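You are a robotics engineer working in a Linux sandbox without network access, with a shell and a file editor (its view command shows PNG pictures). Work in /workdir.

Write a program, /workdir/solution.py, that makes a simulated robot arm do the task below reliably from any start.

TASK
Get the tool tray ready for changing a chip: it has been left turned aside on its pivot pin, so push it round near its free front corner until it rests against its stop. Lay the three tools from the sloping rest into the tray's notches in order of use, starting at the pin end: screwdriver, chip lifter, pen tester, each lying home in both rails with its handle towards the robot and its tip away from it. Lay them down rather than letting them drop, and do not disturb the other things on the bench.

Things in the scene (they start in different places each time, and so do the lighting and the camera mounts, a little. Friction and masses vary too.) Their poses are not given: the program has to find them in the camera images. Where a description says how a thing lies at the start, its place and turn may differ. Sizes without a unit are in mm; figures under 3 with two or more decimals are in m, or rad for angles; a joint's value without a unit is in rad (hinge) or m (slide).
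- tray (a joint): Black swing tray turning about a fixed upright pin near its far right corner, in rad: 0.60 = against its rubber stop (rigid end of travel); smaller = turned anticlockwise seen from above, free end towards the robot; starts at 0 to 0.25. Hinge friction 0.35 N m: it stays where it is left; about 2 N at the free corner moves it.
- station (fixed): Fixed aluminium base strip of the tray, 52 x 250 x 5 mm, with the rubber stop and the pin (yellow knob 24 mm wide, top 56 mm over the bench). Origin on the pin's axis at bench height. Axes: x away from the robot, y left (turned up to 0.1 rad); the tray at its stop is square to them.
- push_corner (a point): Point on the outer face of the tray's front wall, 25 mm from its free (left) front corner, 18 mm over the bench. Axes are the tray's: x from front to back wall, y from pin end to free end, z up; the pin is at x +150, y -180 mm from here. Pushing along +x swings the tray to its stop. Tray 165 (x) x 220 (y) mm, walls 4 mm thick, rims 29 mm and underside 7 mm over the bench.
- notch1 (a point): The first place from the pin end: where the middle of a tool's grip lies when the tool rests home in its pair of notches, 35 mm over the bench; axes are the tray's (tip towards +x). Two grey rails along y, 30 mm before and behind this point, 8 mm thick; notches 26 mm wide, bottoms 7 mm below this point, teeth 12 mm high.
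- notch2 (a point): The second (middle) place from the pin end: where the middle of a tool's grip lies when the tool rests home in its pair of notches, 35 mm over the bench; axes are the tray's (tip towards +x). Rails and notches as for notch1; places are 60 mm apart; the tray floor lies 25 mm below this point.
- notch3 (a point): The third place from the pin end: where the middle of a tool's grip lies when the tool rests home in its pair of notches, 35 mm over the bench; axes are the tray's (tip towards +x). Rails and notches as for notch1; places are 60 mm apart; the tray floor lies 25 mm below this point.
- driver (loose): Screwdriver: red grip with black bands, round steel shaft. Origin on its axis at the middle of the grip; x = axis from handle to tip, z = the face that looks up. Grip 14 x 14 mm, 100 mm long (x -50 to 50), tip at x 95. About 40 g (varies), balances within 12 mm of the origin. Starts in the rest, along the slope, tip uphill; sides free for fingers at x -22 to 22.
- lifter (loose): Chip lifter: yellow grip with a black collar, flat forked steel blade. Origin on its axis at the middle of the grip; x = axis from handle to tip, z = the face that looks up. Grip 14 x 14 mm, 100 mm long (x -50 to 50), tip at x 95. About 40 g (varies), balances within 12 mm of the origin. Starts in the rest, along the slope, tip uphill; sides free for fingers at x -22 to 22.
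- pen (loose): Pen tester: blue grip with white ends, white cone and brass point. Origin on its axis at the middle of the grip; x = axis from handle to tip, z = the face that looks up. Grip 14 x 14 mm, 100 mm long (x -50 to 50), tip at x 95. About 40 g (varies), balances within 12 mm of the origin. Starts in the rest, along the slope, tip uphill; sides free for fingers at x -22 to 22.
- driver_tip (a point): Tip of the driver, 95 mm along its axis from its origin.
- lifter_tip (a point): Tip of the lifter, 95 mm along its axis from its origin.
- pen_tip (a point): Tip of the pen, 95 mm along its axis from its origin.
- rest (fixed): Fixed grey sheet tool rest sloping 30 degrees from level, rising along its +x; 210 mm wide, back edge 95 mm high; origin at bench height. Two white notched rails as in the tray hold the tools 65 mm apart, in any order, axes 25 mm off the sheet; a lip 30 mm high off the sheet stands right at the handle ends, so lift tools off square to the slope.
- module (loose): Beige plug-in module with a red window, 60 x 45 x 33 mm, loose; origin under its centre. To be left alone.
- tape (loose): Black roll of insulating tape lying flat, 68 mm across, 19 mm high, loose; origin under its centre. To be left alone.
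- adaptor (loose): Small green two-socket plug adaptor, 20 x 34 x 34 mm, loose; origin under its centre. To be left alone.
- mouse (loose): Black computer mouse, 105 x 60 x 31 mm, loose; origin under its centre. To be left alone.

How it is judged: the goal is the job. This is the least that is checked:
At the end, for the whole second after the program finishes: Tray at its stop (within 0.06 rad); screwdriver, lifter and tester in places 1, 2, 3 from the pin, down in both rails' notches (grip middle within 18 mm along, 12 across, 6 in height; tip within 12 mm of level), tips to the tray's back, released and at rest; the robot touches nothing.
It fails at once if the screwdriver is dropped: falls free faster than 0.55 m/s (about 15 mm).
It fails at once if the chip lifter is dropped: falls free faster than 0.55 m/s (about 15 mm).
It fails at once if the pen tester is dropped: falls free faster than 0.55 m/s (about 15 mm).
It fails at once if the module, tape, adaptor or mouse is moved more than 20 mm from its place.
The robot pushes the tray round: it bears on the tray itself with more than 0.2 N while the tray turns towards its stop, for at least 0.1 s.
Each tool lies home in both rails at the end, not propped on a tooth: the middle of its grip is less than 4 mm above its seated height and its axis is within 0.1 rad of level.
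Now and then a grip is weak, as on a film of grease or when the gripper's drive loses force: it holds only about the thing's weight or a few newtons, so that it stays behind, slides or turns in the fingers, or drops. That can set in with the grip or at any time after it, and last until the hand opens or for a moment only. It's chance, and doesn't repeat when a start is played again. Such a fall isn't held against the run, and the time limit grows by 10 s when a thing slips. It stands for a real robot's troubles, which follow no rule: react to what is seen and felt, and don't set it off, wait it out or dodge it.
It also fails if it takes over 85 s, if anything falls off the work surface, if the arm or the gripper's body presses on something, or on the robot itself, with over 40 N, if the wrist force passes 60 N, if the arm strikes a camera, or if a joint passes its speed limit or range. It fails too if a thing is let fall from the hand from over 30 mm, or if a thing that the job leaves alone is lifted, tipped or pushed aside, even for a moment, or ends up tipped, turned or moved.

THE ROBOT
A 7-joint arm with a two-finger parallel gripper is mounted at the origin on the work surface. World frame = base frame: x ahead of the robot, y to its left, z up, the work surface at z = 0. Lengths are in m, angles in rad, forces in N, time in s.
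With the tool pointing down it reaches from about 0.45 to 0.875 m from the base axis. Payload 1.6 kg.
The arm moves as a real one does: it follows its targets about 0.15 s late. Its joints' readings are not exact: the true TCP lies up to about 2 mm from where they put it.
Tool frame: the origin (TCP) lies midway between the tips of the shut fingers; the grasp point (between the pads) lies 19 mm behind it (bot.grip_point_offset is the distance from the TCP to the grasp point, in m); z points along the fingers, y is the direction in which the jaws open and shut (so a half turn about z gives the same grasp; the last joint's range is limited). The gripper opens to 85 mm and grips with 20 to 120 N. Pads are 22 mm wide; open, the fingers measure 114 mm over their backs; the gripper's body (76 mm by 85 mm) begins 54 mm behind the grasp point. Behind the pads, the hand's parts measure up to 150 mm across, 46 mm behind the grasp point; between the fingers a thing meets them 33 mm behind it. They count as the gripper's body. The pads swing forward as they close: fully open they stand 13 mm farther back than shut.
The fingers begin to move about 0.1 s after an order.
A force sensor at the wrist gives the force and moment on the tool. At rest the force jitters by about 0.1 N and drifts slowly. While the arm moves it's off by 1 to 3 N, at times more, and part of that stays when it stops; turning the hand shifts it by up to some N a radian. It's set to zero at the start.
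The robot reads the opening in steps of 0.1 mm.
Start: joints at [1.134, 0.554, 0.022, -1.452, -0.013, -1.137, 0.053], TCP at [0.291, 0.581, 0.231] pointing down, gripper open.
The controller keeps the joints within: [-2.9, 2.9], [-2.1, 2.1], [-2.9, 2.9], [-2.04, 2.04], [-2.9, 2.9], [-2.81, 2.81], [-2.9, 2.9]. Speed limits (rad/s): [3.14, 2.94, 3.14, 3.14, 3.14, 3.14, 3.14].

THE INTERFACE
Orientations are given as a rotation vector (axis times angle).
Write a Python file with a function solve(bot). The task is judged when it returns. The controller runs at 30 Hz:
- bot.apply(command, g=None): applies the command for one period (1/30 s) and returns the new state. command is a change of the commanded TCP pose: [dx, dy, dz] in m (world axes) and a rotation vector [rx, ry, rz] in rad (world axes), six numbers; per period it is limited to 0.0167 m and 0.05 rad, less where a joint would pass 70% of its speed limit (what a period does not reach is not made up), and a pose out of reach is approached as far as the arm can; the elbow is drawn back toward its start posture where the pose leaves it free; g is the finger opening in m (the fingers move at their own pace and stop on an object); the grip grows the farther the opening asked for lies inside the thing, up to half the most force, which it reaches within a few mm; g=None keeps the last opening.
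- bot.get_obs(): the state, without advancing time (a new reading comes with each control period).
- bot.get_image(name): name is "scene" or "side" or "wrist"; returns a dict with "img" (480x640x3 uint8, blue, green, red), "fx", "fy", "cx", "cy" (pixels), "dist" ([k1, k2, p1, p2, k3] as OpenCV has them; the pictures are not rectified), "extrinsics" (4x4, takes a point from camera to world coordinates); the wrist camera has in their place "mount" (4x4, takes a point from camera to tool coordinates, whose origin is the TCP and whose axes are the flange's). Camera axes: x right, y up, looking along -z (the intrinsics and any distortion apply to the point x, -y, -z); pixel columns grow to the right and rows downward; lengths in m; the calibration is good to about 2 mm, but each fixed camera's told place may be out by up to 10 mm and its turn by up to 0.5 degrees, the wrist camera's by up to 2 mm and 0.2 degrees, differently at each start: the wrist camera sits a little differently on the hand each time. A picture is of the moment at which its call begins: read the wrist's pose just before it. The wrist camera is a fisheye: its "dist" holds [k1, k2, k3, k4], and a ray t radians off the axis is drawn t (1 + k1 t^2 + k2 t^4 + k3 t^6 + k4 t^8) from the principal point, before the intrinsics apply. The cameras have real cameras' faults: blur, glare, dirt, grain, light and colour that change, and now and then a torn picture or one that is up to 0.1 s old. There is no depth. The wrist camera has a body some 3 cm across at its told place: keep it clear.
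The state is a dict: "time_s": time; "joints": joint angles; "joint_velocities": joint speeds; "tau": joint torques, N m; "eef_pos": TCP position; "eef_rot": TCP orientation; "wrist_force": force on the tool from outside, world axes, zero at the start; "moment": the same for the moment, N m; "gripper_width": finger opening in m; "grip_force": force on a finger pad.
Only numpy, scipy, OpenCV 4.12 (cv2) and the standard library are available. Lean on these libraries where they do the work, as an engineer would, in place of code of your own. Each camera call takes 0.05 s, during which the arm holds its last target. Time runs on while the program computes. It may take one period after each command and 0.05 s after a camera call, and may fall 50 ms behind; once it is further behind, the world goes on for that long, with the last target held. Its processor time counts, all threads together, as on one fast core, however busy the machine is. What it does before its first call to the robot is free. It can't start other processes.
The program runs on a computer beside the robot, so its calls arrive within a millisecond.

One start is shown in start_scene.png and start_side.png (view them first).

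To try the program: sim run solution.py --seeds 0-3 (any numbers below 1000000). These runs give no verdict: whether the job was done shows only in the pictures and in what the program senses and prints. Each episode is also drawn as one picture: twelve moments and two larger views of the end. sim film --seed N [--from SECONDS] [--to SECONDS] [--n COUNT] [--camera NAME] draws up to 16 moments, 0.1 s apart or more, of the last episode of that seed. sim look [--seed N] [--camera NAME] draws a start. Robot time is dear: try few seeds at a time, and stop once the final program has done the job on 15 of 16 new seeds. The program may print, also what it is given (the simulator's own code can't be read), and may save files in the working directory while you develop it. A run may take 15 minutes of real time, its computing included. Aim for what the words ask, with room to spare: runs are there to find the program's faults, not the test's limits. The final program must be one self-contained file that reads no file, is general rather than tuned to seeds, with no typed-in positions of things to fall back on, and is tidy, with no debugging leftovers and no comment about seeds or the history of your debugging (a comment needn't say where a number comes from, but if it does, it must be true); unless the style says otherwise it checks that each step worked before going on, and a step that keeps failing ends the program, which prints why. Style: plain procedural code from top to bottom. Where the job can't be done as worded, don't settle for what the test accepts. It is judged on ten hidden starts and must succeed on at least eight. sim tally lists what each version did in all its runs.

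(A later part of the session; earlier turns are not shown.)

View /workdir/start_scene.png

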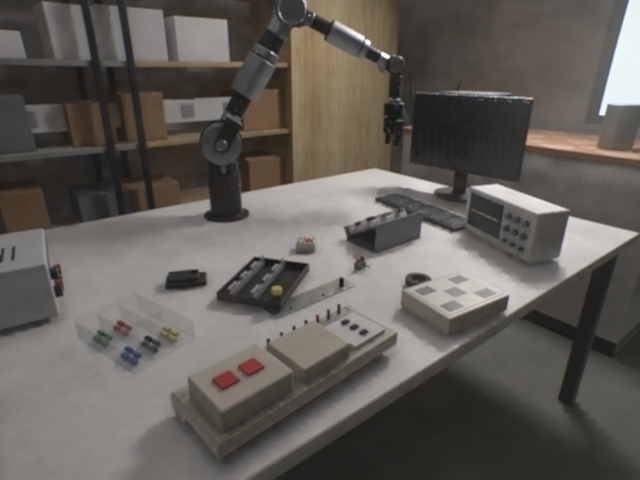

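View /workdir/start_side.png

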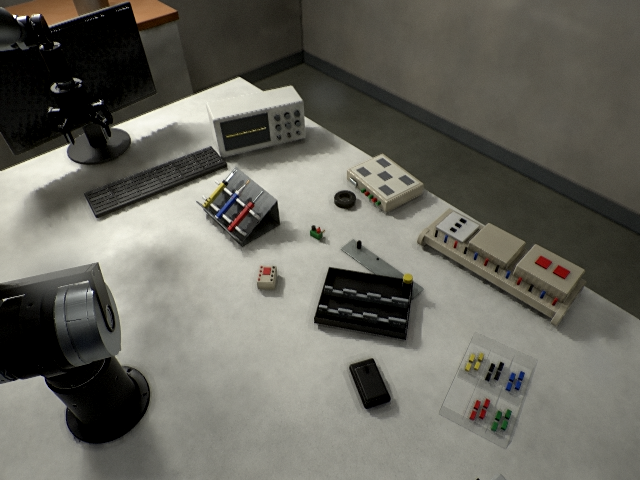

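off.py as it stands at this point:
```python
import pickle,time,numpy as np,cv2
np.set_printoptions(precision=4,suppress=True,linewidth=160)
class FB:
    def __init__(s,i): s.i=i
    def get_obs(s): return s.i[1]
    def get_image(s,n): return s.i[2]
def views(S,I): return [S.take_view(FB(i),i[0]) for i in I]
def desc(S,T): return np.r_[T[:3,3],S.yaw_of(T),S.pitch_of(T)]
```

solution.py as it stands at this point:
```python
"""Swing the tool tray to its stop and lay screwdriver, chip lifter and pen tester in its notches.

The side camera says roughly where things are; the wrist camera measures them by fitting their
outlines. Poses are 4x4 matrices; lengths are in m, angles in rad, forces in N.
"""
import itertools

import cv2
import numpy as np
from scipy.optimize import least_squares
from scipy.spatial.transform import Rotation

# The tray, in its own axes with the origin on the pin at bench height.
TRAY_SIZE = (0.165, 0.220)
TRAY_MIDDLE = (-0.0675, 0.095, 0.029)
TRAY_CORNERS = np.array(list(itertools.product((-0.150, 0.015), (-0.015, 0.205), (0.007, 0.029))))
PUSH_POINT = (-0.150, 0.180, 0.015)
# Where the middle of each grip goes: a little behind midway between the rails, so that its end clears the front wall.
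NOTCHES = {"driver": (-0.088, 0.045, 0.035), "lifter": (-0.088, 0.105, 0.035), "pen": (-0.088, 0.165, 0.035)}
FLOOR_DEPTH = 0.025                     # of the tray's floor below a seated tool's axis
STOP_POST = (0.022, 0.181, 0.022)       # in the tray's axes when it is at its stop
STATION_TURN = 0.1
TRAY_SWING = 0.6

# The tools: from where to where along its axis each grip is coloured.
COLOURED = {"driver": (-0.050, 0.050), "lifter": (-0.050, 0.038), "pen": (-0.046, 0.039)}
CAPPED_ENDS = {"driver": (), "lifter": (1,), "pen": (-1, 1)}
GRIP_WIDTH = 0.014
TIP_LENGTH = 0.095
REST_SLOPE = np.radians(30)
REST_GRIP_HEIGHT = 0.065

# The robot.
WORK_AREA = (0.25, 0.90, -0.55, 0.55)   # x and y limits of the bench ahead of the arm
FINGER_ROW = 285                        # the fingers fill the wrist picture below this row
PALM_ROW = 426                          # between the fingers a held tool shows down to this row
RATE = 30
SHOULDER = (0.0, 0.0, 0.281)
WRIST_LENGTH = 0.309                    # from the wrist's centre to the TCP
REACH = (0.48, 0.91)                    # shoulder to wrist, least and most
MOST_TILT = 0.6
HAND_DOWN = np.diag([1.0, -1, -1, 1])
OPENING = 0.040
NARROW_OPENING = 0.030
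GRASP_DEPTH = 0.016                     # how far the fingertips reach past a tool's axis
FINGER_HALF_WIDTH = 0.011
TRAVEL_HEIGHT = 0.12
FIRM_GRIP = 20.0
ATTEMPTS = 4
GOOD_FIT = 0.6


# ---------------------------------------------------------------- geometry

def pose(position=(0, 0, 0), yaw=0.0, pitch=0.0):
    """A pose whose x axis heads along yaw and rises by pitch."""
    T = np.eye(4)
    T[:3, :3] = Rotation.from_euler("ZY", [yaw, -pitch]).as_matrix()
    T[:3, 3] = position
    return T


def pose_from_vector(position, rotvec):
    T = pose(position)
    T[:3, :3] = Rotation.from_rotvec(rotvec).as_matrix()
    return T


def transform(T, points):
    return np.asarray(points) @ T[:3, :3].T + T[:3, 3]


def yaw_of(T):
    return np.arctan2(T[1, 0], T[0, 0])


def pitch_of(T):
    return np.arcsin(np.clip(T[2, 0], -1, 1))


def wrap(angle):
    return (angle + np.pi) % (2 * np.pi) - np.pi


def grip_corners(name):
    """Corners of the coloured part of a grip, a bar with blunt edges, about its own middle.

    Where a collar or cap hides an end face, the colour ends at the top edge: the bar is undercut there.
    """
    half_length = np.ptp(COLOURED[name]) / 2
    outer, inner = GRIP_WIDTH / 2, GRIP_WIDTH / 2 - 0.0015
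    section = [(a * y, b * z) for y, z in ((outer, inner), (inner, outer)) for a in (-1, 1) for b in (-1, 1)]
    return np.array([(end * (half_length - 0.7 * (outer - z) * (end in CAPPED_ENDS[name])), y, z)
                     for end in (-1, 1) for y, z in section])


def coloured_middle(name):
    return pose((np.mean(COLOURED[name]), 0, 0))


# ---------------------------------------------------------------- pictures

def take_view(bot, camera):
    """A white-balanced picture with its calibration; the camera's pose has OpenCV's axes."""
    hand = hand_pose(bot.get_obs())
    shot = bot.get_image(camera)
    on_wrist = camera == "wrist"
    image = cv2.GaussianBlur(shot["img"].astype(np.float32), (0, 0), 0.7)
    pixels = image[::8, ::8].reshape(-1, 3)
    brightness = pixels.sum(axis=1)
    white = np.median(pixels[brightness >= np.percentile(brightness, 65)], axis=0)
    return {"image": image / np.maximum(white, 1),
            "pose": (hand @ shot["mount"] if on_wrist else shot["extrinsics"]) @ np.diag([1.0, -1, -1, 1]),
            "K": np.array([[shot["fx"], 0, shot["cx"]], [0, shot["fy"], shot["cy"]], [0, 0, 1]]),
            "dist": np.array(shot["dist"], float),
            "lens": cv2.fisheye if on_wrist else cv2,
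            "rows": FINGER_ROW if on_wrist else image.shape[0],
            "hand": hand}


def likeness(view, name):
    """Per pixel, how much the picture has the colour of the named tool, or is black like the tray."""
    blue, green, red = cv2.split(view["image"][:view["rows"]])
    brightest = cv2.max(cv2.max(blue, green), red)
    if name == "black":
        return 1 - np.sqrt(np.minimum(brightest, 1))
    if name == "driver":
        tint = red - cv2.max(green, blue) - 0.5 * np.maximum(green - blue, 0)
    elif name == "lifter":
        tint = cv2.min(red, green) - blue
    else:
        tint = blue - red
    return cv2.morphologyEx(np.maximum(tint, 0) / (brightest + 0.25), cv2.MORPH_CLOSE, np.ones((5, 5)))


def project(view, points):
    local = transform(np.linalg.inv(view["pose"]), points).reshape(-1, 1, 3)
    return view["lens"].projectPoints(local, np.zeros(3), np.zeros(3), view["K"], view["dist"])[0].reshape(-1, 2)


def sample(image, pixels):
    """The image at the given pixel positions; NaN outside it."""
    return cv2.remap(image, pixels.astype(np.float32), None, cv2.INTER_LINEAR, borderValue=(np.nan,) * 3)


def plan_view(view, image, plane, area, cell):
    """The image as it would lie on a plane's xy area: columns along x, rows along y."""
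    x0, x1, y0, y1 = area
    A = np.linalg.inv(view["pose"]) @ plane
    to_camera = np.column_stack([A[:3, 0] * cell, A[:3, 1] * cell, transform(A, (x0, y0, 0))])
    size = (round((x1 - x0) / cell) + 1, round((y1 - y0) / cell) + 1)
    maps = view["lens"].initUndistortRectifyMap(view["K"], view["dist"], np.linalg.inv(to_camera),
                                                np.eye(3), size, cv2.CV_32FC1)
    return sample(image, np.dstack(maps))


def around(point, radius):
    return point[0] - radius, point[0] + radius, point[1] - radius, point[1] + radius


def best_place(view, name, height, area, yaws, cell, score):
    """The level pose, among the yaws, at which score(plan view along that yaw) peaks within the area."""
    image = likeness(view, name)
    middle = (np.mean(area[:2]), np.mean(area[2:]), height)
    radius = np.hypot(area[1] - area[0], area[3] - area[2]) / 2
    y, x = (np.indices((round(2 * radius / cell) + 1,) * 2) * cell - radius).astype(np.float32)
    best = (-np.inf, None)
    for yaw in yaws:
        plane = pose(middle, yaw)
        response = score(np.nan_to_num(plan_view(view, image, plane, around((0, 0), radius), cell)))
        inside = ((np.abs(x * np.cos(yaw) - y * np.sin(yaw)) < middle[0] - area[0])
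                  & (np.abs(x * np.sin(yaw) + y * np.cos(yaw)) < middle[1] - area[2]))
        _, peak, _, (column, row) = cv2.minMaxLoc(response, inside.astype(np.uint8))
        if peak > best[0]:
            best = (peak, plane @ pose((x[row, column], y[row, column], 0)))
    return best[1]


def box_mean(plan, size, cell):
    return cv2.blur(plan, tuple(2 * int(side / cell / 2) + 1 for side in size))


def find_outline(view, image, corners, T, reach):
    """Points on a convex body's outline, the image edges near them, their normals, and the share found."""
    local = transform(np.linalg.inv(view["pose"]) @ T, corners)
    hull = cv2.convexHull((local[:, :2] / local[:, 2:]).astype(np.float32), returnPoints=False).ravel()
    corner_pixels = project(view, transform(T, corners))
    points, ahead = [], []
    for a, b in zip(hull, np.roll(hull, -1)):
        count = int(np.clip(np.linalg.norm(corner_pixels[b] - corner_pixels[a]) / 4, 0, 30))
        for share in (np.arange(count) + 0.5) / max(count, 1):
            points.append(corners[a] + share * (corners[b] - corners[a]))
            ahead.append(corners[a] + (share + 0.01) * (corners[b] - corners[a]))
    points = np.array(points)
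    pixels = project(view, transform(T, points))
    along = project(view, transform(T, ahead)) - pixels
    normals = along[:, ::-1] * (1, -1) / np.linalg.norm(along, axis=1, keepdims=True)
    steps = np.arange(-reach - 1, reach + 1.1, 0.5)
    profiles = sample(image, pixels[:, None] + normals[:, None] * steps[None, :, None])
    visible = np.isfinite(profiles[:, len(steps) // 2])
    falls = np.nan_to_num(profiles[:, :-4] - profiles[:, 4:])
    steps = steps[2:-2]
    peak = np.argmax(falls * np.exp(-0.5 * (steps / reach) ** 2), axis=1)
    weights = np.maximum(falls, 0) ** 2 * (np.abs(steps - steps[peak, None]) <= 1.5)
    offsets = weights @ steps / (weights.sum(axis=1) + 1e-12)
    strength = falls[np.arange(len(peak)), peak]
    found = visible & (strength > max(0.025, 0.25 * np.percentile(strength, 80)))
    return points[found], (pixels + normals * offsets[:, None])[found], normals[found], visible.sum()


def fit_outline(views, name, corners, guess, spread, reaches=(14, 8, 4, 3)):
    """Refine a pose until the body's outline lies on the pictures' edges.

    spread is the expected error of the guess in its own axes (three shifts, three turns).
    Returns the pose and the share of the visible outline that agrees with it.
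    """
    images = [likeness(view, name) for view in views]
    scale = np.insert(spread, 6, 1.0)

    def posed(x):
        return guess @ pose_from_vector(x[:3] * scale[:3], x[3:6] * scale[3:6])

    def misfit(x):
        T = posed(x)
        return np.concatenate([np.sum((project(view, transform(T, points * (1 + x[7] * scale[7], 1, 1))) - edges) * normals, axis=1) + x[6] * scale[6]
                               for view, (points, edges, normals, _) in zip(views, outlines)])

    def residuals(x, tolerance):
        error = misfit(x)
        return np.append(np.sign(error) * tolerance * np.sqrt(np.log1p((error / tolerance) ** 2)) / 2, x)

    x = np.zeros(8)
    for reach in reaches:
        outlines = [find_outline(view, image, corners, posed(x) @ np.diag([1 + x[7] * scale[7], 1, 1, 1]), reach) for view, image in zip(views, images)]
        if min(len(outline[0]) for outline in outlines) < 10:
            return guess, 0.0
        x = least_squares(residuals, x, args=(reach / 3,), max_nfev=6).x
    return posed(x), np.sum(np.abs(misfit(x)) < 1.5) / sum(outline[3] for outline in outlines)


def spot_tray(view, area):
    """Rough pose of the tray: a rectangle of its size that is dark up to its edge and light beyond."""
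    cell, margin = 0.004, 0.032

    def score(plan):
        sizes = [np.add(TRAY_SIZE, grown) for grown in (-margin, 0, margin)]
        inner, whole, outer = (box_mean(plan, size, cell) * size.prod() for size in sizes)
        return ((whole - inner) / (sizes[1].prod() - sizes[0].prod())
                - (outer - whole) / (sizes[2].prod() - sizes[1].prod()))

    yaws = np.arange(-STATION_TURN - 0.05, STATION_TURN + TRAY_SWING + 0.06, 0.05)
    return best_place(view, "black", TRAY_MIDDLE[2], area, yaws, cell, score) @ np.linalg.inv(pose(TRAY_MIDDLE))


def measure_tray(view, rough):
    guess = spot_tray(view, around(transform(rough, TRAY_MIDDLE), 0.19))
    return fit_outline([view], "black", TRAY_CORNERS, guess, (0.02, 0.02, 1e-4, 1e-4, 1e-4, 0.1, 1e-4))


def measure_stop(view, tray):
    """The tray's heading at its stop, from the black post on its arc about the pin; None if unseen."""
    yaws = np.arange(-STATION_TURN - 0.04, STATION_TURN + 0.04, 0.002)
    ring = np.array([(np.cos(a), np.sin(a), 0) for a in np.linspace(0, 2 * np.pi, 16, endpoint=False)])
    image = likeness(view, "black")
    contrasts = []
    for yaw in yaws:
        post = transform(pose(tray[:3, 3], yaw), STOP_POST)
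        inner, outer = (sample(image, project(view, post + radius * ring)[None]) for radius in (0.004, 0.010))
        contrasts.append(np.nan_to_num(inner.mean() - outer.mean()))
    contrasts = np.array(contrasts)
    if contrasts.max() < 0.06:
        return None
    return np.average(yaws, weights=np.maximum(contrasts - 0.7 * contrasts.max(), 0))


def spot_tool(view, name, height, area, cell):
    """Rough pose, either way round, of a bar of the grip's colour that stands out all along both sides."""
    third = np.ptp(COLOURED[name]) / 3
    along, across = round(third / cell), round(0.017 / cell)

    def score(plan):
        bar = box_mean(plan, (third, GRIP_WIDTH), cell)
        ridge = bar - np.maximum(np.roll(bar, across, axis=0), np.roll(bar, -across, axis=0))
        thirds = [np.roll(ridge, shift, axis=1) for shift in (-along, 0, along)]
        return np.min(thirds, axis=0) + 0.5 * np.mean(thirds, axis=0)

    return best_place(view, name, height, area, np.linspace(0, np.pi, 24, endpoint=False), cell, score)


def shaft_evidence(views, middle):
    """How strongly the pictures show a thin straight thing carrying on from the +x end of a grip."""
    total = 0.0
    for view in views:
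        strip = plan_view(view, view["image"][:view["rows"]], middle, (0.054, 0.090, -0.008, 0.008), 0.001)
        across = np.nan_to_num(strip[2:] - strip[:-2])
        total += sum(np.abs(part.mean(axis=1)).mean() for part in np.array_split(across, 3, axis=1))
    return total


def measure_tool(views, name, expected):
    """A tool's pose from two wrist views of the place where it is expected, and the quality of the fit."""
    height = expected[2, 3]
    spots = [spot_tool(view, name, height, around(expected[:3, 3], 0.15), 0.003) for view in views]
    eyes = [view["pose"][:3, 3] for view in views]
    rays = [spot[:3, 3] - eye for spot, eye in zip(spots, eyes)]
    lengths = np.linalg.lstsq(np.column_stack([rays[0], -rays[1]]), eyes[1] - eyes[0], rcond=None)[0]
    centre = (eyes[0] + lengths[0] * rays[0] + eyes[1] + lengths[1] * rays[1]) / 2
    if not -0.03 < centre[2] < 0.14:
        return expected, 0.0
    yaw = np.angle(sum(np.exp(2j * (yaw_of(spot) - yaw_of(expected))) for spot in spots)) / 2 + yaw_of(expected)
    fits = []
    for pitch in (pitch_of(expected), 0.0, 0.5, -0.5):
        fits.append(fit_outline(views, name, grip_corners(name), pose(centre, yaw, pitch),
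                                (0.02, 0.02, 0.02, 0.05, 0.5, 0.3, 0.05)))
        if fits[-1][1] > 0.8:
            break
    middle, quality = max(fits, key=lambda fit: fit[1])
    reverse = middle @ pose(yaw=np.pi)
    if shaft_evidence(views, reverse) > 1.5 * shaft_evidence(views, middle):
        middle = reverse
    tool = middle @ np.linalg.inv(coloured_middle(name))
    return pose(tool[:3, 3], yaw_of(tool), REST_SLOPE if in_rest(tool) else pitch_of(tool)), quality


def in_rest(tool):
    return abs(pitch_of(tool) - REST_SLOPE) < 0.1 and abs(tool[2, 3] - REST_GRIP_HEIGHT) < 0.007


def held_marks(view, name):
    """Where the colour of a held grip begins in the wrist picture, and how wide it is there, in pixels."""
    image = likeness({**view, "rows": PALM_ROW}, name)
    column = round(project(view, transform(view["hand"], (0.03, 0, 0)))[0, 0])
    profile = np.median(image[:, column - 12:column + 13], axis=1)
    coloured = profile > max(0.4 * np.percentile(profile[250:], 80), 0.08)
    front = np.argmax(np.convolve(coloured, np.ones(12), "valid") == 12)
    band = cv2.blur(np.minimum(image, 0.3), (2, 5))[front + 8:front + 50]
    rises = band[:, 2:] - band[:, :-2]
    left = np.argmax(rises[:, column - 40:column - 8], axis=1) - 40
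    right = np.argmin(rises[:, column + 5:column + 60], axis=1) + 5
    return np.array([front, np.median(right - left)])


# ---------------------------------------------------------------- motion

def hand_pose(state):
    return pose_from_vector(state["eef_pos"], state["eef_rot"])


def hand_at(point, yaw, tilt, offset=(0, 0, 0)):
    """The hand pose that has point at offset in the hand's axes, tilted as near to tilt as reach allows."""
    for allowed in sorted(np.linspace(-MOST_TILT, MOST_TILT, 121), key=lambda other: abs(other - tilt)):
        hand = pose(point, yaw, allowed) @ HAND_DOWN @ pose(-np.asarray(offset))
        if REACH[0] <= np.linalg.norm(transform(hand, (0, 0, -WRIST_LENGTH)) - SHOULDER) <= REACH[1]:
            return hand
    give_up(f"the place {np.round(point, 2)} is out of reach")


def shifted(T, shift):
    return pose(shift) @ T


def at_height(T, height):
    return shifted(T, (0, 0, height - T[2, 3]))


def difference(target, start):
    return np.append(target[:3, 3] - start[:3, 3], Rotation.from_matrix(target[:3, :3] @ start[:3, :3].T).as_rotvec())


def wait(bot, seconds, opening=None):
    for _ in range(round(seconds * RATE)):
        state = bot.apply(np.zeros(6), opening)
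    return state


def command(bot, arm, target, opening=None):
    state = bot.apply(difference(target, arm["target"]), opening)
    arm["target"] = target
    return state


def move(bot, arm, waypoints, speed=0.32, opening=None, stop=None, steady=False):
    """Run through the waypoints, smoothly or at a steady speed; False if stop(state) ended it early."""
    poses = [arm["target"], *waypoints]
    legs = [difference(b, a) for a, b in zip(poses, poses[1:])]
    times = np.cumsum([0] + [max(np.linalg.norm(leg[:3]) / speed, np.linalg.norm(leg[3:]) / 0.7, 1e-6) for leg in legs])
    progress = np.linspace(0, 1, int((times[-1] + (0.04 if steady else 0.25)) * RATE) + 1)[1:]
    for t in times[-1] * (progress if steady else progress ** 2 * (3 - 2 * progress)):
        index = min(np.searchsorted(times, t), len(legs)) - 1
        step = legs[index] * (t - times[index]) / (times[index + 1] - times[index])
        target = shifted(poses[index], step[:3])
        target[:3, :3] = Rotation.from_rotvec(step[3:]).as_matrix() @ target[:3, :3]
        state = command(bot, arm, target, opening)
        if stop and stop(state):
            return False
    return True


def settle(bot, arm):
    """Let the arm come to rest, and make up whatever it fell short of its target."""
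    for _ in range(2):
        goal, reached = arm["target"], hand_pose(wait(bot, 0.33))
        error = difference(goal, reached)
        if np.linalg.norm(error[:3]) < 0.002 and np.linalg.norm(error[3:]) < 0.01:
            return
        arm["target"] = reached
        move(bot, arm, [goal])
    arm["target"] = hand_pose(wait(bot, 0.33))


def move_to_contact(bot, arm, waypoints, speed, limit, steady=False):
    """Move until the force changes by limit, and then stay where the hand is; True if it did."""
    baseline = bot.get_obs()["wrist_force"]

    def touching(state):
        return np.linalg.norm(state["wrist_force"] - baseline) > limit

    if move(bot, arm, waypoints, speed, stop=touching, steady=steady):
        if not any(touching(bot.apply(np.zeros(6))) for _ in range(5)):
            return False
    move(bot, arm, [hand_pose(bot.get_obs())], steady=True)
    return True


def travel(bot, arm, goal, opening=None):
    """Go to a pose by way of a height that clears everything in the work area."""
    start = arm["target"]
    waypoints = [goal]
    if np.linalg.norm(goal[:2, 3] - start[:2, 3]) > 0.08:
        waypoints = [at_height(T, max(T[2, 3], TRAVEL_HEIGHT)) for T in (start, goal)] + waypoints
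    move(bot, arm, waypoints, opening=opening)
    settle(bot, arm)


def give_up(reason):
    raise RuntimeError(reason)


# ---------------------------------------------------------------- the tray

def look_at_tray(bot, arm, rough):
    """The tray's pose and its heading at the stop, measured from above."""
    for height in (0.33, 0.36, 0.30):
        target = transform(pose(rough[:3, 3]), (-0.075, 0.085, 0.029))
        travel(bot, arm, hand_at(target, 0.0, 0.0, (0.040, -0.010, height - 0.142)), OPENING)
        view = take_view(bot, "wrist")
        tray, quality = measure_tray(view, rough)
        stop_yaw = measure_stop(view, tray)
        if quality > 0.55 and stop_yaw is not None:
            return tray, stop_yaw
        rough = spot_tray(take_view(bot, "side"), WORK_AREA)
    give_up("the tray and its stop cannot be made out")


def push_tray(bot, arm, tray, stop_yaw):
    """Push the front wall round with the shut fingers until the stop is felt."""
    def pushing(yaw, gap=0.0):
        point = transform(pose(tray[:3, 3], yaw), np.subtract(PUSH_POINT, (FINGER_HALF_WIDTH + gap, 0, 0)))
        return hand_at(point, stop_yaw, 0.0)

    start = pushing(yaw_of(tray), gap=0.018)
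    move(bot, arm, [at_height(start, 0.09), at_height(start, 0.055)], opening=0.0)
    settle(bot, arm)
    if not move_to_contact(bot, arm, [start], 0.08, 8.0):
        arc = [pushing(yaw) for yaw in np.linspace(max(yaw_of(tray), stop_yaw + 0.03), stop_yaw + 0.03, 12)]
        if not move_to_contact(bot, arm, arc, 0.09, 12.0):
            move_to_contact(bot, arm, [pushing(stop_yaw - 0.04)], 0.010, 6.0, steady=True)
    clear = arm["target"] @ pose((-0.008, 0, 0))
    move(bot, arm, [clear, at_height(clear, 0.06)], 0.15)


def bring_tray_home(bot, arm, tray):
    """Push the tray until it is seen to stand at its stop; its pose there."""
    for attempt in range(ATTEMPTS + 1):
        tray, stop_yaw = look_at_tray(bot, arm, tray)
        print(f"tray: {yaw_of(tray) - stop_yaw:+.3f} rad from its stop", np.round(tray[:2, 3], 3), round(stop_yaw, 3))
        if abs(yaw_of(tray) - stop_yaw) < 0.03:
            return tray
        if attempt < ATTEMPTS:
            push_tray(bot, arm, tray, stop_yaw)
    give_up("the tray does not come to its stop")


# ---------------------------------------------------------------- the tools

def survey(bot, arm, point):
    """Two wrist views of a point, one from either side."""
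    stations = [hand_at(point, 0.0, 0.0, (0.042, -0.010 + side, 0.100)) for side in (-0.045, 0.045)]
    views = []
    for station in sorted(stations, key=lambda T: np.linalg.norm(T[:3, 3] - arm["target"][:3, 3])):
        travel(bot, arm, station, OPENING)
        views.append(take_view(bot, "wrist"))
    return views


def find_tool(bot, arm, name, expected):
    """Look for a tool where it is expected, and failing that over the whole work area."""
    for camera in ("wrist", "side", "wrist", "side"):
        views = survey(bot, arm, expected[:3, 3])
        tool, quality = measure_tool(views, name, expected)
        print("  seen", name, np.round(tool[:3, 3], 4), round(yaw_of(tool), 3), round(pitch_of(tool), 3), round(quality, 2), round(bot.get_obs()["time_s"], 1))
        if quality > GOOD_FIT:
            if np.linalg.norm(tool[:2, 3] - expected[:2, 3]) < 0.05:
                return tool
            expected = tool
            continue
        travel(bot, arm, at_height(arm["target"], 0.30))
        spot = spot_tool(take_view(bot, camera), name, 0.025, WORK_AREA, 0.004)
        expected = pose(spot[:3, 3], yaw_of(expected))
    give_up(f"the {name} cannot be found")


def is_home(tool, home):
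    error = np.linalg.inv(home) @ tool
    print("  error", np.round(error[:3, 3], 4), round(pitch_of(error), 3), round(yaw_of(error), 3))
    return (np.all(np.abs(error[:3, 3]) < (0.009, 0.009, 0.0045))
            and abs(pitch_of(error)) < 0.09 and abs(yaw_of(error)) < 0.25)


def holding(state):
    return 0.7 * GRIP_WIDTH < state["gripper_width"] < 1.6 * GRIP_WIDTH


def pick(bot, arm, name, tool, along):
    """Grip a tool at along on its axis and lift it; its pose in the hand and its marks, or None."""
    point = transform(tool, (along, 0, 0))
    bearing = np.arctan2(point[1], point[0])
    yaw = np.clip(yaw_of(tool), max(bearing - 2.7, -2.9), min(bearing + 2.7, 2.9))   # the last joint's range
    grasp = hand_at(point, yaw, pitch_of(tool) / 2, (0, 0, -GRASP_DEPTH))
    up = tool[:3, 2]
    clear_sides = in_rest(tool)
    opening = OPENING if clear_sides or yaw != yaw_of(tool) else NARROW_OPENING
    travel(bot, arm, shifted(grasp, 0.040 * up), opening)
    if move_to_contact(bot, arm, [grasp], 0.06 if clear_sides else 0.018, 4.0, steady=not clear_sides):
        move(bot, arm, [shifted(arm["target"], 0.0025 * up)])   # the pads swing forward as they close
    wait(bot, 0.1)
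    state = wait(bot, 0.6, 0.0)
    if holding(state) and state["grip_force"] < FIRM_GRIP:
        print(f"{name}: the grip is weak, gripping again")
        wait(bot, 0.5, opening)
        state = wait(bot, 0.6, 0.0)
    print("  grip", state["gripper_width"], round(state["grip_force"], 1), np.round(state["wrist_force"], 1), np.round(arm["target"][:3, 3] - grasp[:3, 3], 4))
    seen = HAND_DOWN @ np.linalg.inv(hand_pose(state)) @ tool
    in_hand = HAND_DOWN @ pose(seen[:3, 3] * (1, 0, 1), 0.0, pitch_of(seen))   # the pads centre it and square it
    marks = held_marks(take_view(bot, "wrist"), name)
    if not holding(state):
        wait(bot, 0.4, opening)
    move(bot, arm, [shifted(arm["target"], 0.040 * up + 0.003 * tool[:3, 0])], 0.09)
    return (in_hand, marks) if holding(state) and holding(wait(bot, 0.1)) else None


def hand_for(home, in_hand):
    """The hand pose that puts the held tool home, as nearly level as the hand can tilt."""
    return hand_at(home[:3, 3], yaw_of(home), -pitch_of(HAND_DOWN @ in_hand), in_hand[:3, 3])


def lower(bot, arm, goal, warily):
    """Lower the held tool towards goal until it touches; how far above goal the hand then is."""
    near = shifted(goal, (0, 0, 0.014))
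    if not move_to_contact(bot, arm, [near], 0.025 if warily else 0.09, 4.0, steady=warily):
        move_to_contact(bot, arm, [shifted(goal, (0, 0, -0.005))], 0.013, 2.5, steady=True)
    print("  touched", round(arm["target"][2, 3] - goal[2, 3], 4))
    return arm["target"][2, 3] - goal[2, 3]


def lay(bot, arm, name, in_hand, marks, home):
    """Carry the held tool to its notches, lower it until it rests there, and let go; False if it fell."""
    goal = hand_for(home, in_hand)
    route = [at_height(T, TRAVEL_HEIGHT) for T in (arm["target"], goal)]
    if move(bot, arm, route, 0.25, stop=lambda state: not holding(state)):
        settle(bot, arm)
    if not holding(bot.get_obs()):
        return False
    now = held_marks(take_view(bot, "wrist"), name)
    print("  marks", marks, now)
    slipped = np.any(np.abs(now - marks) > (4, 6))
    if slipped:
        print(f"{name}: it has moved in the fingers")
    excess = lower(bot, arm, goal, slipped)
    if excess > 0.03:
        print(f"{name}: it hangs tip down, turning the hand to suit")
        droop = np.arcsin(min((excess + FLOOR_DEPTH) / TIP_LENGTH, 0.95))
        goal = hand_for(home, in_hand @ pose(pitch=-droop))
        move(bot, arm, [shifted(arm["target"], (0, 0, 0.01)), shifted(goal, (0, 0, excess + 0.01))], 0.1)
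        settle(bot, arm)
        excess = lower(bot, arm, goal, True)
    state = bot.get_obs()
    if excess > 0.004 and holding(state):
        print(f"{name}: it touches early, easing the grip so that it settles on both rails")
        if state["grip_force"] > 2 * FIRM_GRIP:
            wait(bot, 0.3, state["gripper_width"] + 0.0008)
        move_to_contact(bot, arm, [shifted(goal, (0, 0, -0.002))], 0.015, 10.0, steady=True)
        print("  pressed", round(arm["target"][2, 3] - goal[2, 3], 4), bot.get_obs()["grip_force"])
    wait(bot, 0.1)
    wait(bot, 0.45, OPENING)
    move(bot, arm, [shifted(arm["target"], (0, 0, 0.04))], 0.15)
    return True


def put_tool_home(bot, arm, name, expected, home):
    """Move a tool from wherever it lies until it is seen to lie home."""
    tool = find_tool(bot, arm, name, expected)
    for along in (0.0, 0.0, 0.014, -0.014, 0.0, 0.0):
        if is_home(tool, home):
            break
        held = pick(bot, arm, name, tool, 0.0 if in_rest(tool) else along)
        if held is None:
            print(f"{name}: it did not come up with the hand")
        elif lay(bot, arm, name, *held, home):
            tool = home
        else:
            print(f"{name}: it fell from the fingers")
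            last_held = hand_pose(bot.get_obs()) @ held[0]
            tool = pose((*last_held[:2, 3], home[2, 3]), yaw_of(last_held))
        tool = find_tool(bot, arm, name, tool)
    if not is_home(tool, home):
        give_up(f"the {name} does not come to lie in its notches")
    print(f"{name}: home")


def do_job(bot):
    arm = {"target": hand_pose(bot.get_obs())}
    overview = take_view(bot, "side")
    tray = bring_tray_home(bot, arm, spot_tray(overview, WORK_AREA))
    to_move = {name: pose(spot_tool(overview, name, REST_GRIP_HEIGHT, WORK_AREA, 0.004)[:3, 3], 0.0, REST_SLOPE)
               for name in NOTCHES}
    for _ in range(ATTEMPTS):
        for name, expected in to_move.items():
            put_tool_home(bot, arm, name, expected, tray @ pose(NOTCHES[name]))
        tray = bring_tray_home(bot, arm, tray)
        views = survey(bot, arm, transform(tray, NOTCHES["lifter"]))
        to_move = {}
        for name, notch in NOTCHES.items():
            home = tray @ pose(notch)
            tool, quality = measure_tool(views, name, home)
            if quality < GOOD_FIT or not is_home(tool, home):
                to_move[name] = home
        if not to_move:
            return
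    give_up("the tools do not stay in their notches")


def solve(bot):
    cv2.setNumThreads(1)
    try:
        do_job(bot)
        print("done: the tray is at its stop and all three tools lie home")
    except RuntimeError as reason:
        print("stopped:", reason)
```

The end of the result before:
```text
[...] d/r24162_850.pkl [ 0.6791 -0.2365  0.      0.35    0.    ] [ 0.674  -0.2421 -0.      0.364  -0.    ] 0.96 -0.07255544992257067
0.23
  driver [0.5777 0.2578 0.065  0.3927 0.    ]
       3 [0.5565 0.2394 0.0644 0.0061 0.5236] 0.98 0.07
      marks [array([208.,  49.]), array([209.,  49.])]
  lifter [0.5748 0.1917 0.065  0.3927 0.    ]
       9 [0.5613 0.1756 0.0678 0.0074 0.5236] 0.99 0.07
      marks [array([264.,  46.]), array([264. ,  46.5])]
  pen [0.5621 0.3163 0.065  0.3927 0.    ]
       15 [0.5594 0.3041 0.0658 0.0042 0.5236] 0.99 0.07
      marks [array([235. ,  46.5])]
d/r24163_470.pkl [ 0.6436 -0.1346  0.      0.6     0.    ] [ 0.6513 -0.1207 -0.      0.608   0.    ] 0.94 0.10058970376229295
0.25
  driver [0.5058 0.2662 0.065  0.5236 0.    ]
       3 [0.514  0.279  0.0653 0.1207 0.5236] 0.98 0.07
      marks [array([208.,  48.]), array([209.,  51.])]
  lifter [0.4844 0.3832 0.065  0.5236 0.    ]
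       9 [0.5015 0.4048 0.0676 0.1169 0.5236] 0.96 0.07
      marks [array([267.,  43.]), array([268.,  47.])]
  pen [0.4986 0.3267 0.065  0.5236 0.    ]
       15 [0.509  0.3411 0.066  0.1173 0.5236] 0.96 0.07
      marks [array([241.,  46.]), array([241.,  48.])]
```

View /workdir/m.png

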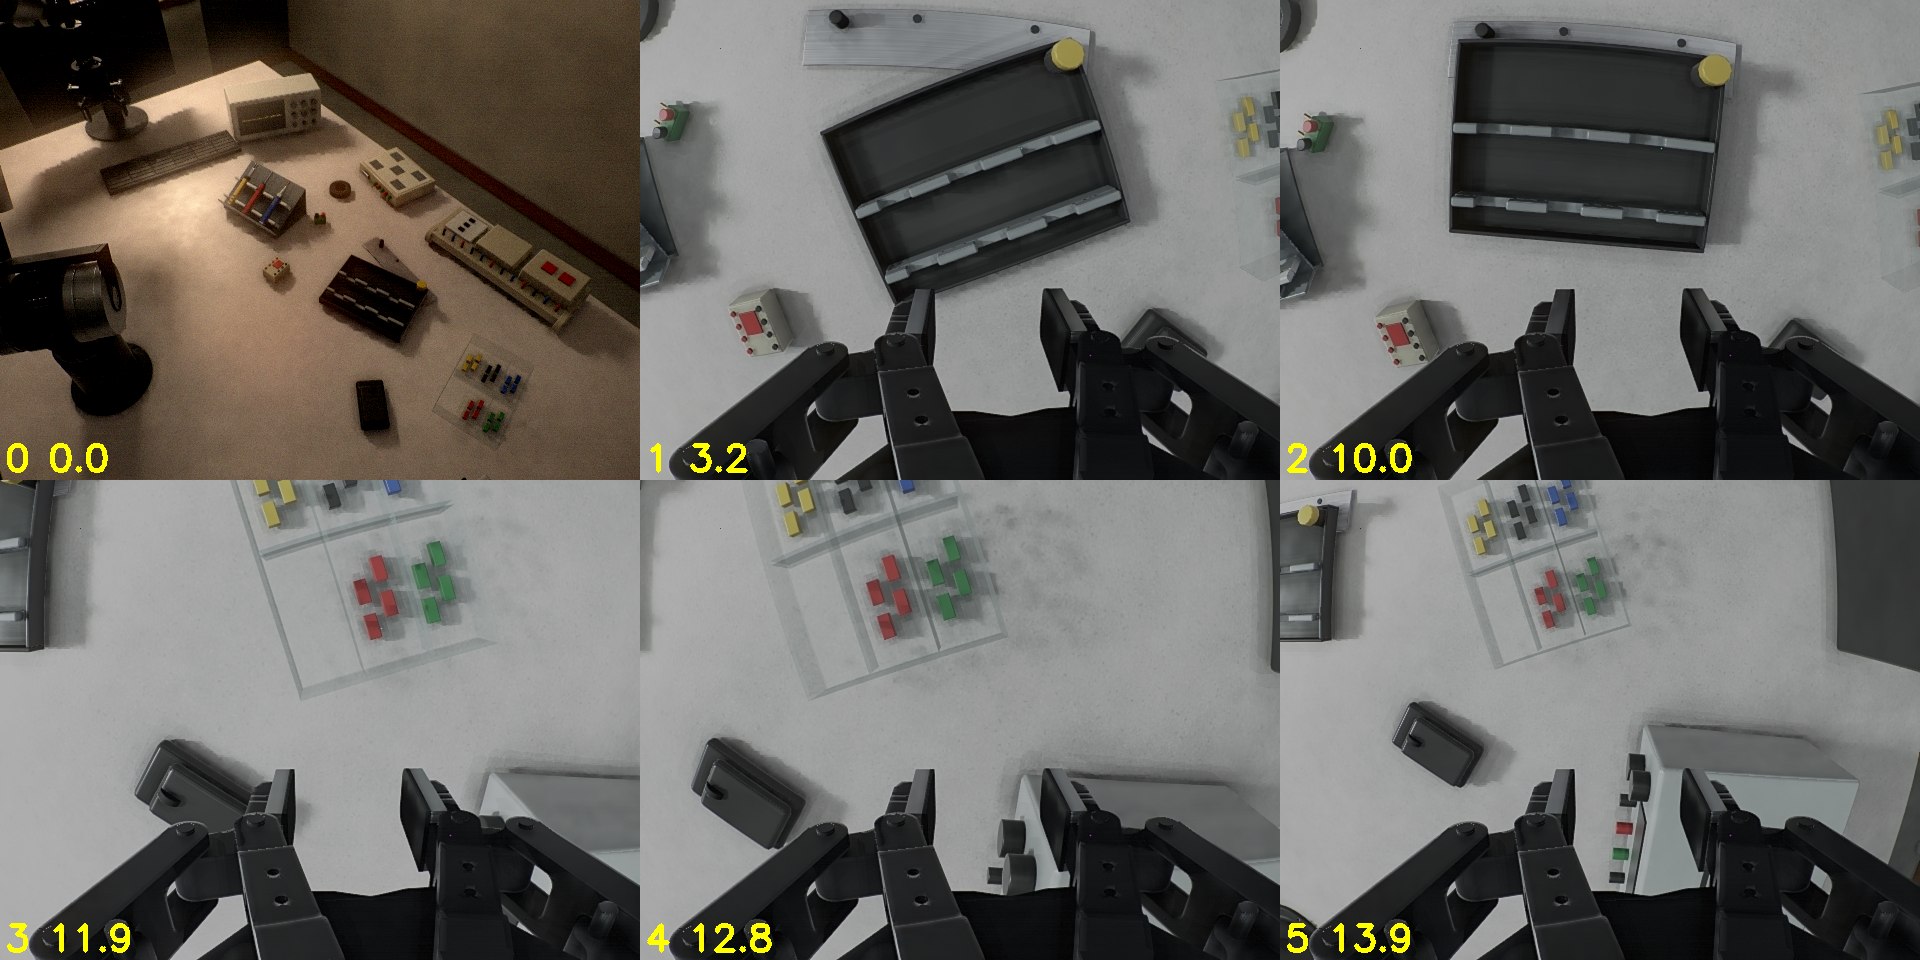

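```bash
cd /workdir; cat > t10.py <<'E'
from off import *
import solution as S
out=[]
for f,n,k,p in [('d/r24163_470.pkl','lifter',9,(.5,.4,.065)),('d/r24162_850.pkl','lifter',9,(.56,.175,.065)),('d/r24159_249.pkl','lifter',9,(.57,.18,.065))]:
    L,I=pickle.load(open(f,'rb'));vs=views(S,I[k:k+2]);T,q=S.measure_tool(vs,n,S.pose(p,0,.52))
    col=[]
    for v in vs:
        M=T@S.coloured_middle(n);lk=S.likeness(v,n);c=S.project(v,M[:3,3]).ravel()
        pts,e,_,_=S.find_outline(v,lk,S.grip_corners(n),M,4)
        o=c.round()-(40,90)
        im=cv2.resize(cv2.getRectSubPix(lk,(81,181),tuple(c.round()))*330,None,fx=3,fy=3,interpolation=0).clip(0,255).astype('u1');im=cv2.cvtColor(im,8)
        for a in e: cv2.circle(im,tuple(((a-o)*3+1).round().astype(int)),1,(0,0,255),-1)
        for a in S.project(v,S.transform(M,pts)): cv2.circle(im,tuple(((a-o)*3+1).round().astype(int)),1,(0,255,0),-1)
        col.append(np.hstack([im,cv2.resize(cv2.getRectSubPix(v['image'],(81,181),tuple(c.round()))*230,None,fx=3,fy=3).clip(0,255).astype('u1')]))
    out.append(np.vstack(col))
cv2.imwrite('m.png',np.hstack(out))
E
python3 t10.py
```

View /workdir/m.png

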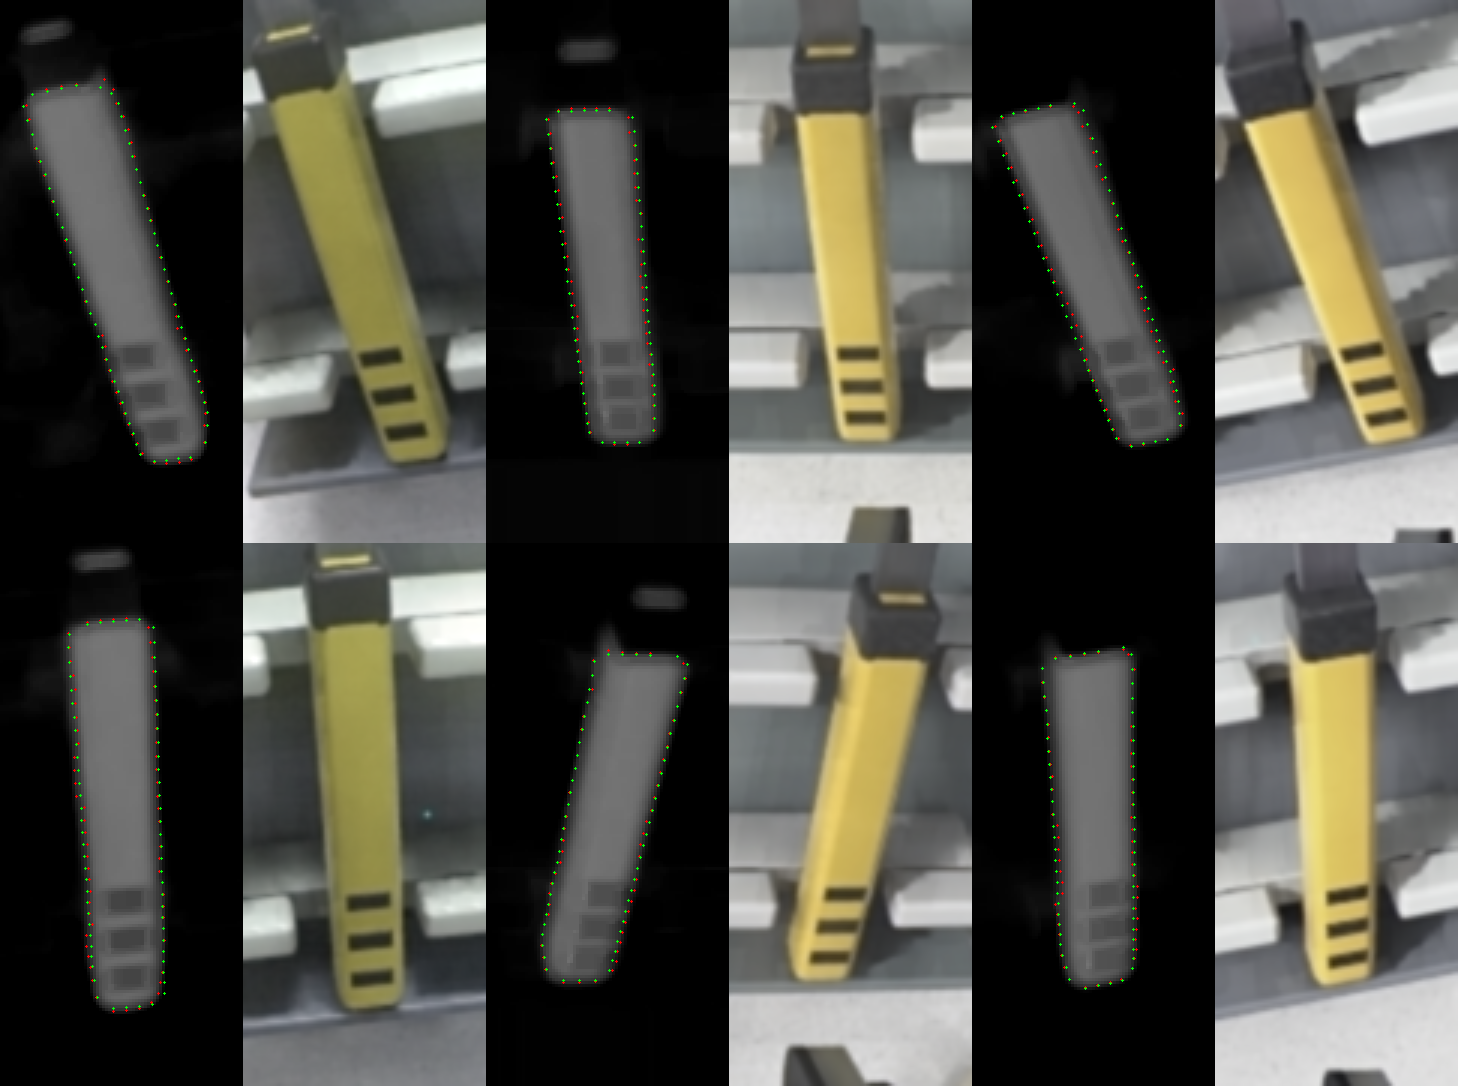

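```bash
cd /workdir; python3 - <<'E'
s=open('solution.py').read()
def cut(a,b,new):
    global s
    i=s.index(a);j=s.index(b,i);s=s[:i]+new+s[j:]
s=s.replace("(0.25, 0.90, -0.55, 0.55)","(0.30, 0.84, -0.42, 0.50)")
s=s.replace('''def give_up(''','''def overview(bot, arm, share):
    """A wrist view from high over the work area, that share of the way from its right edge to its left."""
    point = (np.mean(WORK_AREA[:2]), np.interp(share, (0, 1), WORK_AREA[2:]), 0.0)
    travel(bot, arm, hand_at(point, 0.0, 0.0, (0.050, -0.010, 0.32)), OPENING)
    return take_view(bot, "wrist")


def give_up(''')
s=s.replace("(0.33, 0.36, 0.30)","(0.35, 0.38, 0.32)").replace("(-0.075, 0.085, 0.029)","(-0.070, 0.085, 0.029)")
s=s.replace('rough = spot_tray(take_view(bot, "side"), WORK_AREA)','rough = spot_tray(overview(bot, arm, 0.3), WORK_AREA)')
cut("def find_tool","def is_home",'''def find_tool(bot, arm, name, expected):
    """Look for a tool where it is expected, and failing that in ever wider views of the work area."""
    share = np.clip(np.interp(expected[1, 3], WORK_AREA[2:], (0, 1)), 0.25, 0.75)
    wider_views = [lambda: overview(bot, arm, share), lambda: take_view(bot, "side"),
                   lambda: overview(bot, arm, 0.25), lambda: overview(bot, arm, 0.75), None]
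    for wider_view in wider_views:
        tool, quality = measure_tool(survey(bot, arm, expected[:3, 3]), name, expected)
        print("  seen", name, np.round(tool[:3, 3], 4), round(yaw_of(tool), 3), round(pitch_of(tool), 3), round(quality, 2), round(bot.get_obs()["time_s"], 1))
        if quality > GOOD_FIT / 2 and np.linalg.norm(tool[:2, 3] - expected[:2, 3]) > 0.04:
            tool, quality = measure_tool(survey(bot, arm, tool[:3, 3]), name, tool)
            print("  seen again", name, np.round(tool[:3, 3], 4), round(yaw_of(tool), 3), round(pitch_of(tool), 3), round(quality, 2), round(bot.get_obs()["time_s"], 1))
        if quality > GOOD_FIT:
            return tool
        if wider_view:
            expected = pose(spot_tool(wider_view(), name, 0.025, WORK_AREA, 0.004)[:3, 3], yaw_of(expected))
    give_up(f"the {name} cannot be found")


''')
cut('    overview = take_view(bot, "side")','    for _ in range(ATTEMPTS):\n        for name, exp','''    tray = spot_tray(take_view(bot, "side"), WORK_AREA)
    view = overview(bot, arm, 0.75)
    to_move = {name: pose(spot_tool(view, name, REST_GRIP_HEIGHT, WORK_AREA, 0.004)[:3, 3], 0.0, REST_SLOPE)
               for name in NOTCHES}
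    tray = bring_tray_home(bot, arm, tray)
''')
open('solution.py','w').write(s)
E
cat solution.py wrap.txt > dev.py; sim run dev.py --seeds 4-7 | grep -v '^      error \[.* 0.524'
```

```text
seed 4: ran (59.3 s, 0.38 s of it while the program computed)
  peaks (forces smoothed over 0.04 s; joint_speed as a share of its limit): {'wrist_N': 14.38, 'joint_speed': 0.35}
  printed:
    tray: +0.433 rad from its stop [ 0.695 -0.259] -0.069
    tray: -0.006 rad from its stop [ 0.695 -0.26 ] -0.078
      seen driver [0.524  0.2388 0.0655] 0.251 0.524 0.97 14.0
      grip 0.012862 59.0 [-2.5 -1.1  5.7] [0. 0. 0.]
      marks [204.  49.] [206.  50.]
      touched -0.0013
      seen driver [ 0.6123 -0.2069  0.0327] -0.082 -0.007 1.0 25.9
      error [ 0.0016  0.0007 -0.0023] -0.007 0.001
      error [ 0.0016  0.0007 -0.0023] -0.007 0.001
    driver: home
      seen lifter [0.5121 0.2978 0.0662] 0.252 0.524 0.99 29.0
      grip 0.012862 59.1 [-2.  -1.6  5.6] [0. 0. 0.]
      marks [254.  47.] [254.  47.]
      touched -0.0022
      seen lifter [ 0.6157 -0.1471  0.0331] -0.081 -0.007 0.99 41.1
      error [ 0.      0.0006 -0.0019] -0.007 0.003
      error [ 0.      0.0006 -0.0019] -0.007 0.003
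    lifter: home
      seen pen [0.5429 0.176  0.0655] 0.265 0.524 0.98 43.6
      grip 0.012862 60.1 [-6.6  1.  11.8] [0. 0. 0.]
      marks [248.  48.] [248.  47.]
      touched -0.0027
      seen pen [ 0.6217 -0.0873  0.032 ] -0.086 -0.0 0.96 55.0
      error [ 0.001   0.0007 -0.003 ] -0.0 -0.002
      error [ 0.001   0.0007 -0.003 ] -0.0 -0.002
    pen: home
    tray: -0.005 rad from its stop [ 0.695 -0.26 ] -0.078
      error [ 0.0018  0.0007 -0.0018] 0.006 0.004
      error [ 0.0001  0.0005 -0.0016] -0.007 0.002
      error [ 0.001   0.0006 -0.0029] -0.005 -0.004
    done: the tray is at its stop and all three tools lie home
    log d/r24355_918.pkl
seed 5: ran (59.19 s, 0.38 s of it while the program computed)
  peaks (forces smoothed over 0.04 s; joint_speed as a share of its limit): {'wrist_N': 15.18, 'joint_speed': 0.35}
  printed:
    tray: +0.572 rad from its stop [ 0.68  -0.149] -0.032
    tray: -0.005 rad from its stop [ 0.68  -0.149] -0.041
      seen driver [0.523  0.3716 0.0647] -0.085 0.524 0.94 13.9
      grip 0.012862 60.4 [-5.4 -1.4  9.6] [0. 0. 0.]
      marks [202.  49.] [202.  51.]
      touched -0.0026
      seen driver [ 0.5969 -0.1006  0.0335] -0.047 -0.008 0.95 26.0
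      error [ 0.0027 -0.0003 -0.0014] -0.008 -0.002
      error [ 0.0027 -0.0003 -0.0014] -0.008 -0.002
    driver: home
      seen lifter [0.5208 0.3079 0.0674] -0.081 0.524 0.98 28.8
    lifter: the grip is weak, gripping again
      grip 0.012862 59.2 [-0.8 -0.2  3.1] [0. 0. 0.]
      marks [258.  46.] [258.  46.]
      touched -0.0019
      seen lifter [ 0.5958 -0.0404  0.0346] -0.044 0.011 0.99 41.3
      error [-0.0012 -0.0003 -0.0004] 0.011 0.002
      error [-0.0012 -0.0003 -0.0004] 0.011 0.002
    lifter: home
      seen pen [0.5154 0.2419 0.0662] -0.083 0.524 0.93 43.8
      grip 0.012971000000000002 59.1 [-1.8 -2.3  5.7] [0. 0. 0.]
      marks [250.  48.] [250.  49.]
      touched -0.0029
      seen pen [0.6005 0.0194 0.033 ] -0.045 -0.004 0.9 54.9
      error [ 0.0009 -0.0003 -0.002 ] -0.004 0.001
      error [ 0.0009 -0.0003 -0.002 ] -0.004 0.001
    pen: home
    tray: -0.006 rad from its stop [ 0.68  -0.149] -0.04
      error [ 0.0026 -0.0004 -0.0013] -0.003 -0.002
      error [-0.0011 -0.0003 -0.0002] -0.001 -0.0
      error [ 0.001  -0.0003 -0.0024] 0.017 -0.007
    done: the tray is at its stop and all three tools lie home
    log d/r24356_295.pkl
seed 6: ran (57.91 s, 0.39 s of it while the program computed)
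  peaks (forces smoothed over 0.04 s; joint_speed as a share of its limit): {'wrist_N': 15.52, 'joint_speed': 0.36}
  printed:
    tray: +0.343 rad from its stop [ 0.665 -0.177] -0.016
    tray: -0.006 rad from its stop [ 0.665 -0.177] -0.019
      seen driver [0.5441 0.2588 0.0698] 0.17 0.524 0.82 13.3
      grip 0.012753 59.3 [-1.8 -1.9  5.8] [0. 0. 0.]
      marks [220.   47.5] [221.  48.]
      touched 0.0011
      seen driver [ 0.5749 -0.1302  0.0361] -0.026 -0.002 0.98 24.7
      error [-0.0033 -0.      0.0011] -0.002 -0.0
      error [-0.0033 -0.      0.0011] -0.002 -0.0
    driver: home
      seen lifter [0.5321 0.3271 0.0678] 0.164 0.524 0.97 27.7
      grip 0.012862 59.5 [-2.  -2.6  6.4] [0. 0. 0.]
      marks [256.  45.] [257.  47.]
      touched -0.0005
      seen lifter [ 0.5787 -0.0704  0.0362] -0.023 -0.002 0.94 39.2
      error [-0.0011 -0.0002  0.0012] -0.002 0.002
      error [-0.0011 -0.0002  0.0012] -0.002 0.002
    lifter: home
      seen pen [0.5211 0.3914 0.0701] 0.169 0.524 0.99 42.2
      grip 0.012753 59.7 [-1.3 -2.8  5.8] [0. 0. 0.]
      marks [252.  43.] [252.  43.]
      touched 0.0015
      seen pen [ 0.5797 -0.0101  0.0361] -0.031 0.006 0.94 53.6
      error [-0.0016  0.0001  0.0011] 0.006 -0.005
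      error [-0.0016  0.0001  0.0011] 0.006 -0.005
    pen: home
    tray: -0.006 rad from its stop [ 0.665 -0.177] -0.02
      error [-0.0032 -0.0002  0.0009] -0.003 -0.0
      error [-0.0008 -0.0003  0.0013] -0.004 0.003
      error [-0.0016 -0.     -0.0003] 0.012 -0.005
    done: the tray is at its stop and all three tools lie home
    log d/r24356_302.pkl
seed 7: ran (57.93 s, 0.34 s of it while the program computed)
  peaks (forces smoothed over 0.04 s; joint_speed as a share of its limit): {'wrist_N': 14.19, 'joint_speed': 0.34}
  printed:
    tray: +0.511 rad from its stop [ 0.69  -0.282] -0.041
    tray: -0.002 rad from its stop [ 0.689 -0.283] -0.05
      seen driver [0.5771 0.074  0.066 ] 0.22 0.524 0.97 13.9
      grip 0.012862 59.6 [-3.7  2.   5.7] [0. 0. 0.]
      marks [207.  50.] [209.  49.]
      touched -0.0008
      seen driver [ 0.605  -0.2323  0.0342] -0.051 -0.004 0.99 25.2
      error [ 0.001   0.0008 -0.0008] -0.004 0.002
      error [ 0.001   0.0008 -0.0008] -0.004 0.002
    driver: home
      seen lifter [0.5513 0.2033 0.0673] 0.225 0.524 0.99 28.1
      grip 0.012862 59.1 [-2.7 -1.8  5.5] [0. 0. 0.]
      marks [256.  47.] [256.  48.]
      touched -0.005
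      seen lifter [ 0.6062 -0.1721  0.0352] -0.049 -0.002 0.99 40.0
      error [-0.0009  0.0009  0.0002] -0.002 0.004
      error [-0.0009  0.0009  0.0002] -0.002 0.004
    lifter: home
      seen pen [0.5654 0.1393 0.0664] 0.233 0.524 0.96 42.5
      grip 0.012862 59.0 [-2.6 -2.1  5.2] [0. 0. 0.]
      marks [250.  49.] [250.   48.5]
      touched -0.0017
      seen pen [ 0.6107 -0.1122  0.0341] -0.056 0.001 0.95 53.6
      error [ 0.0004  0.0011 -0.0008] 0.001 -0.003
      error [ 0.0004  0.0011 -0.0008] 0.001 -0.003
    pen: home
    tray: -0.003 rad from its stop [ 0.689 -0.283] -0.05
      error [ 0.0011  0.0007 -0.0004] -0.002 0.002
      error [-0.0009  0.0008  0.0003] 0.001 0.004
      error [ 0.0002  0.0011 -0.0012] 0.011 -0.004
    done: the tray is at its stop and all three tools lie home
    log d/r24358_372.pkl
seed 4 drawn, picture: /workdir/pics/film_11_4.png
seed 5 drawn, picture: /workdir/pics/film_11_5.png
seed 6 drawn, picture: /workdir/pics/film_11_6.png
seed 7 drawn, picture: /workdir/pics/film_11_7.png
4 run
```

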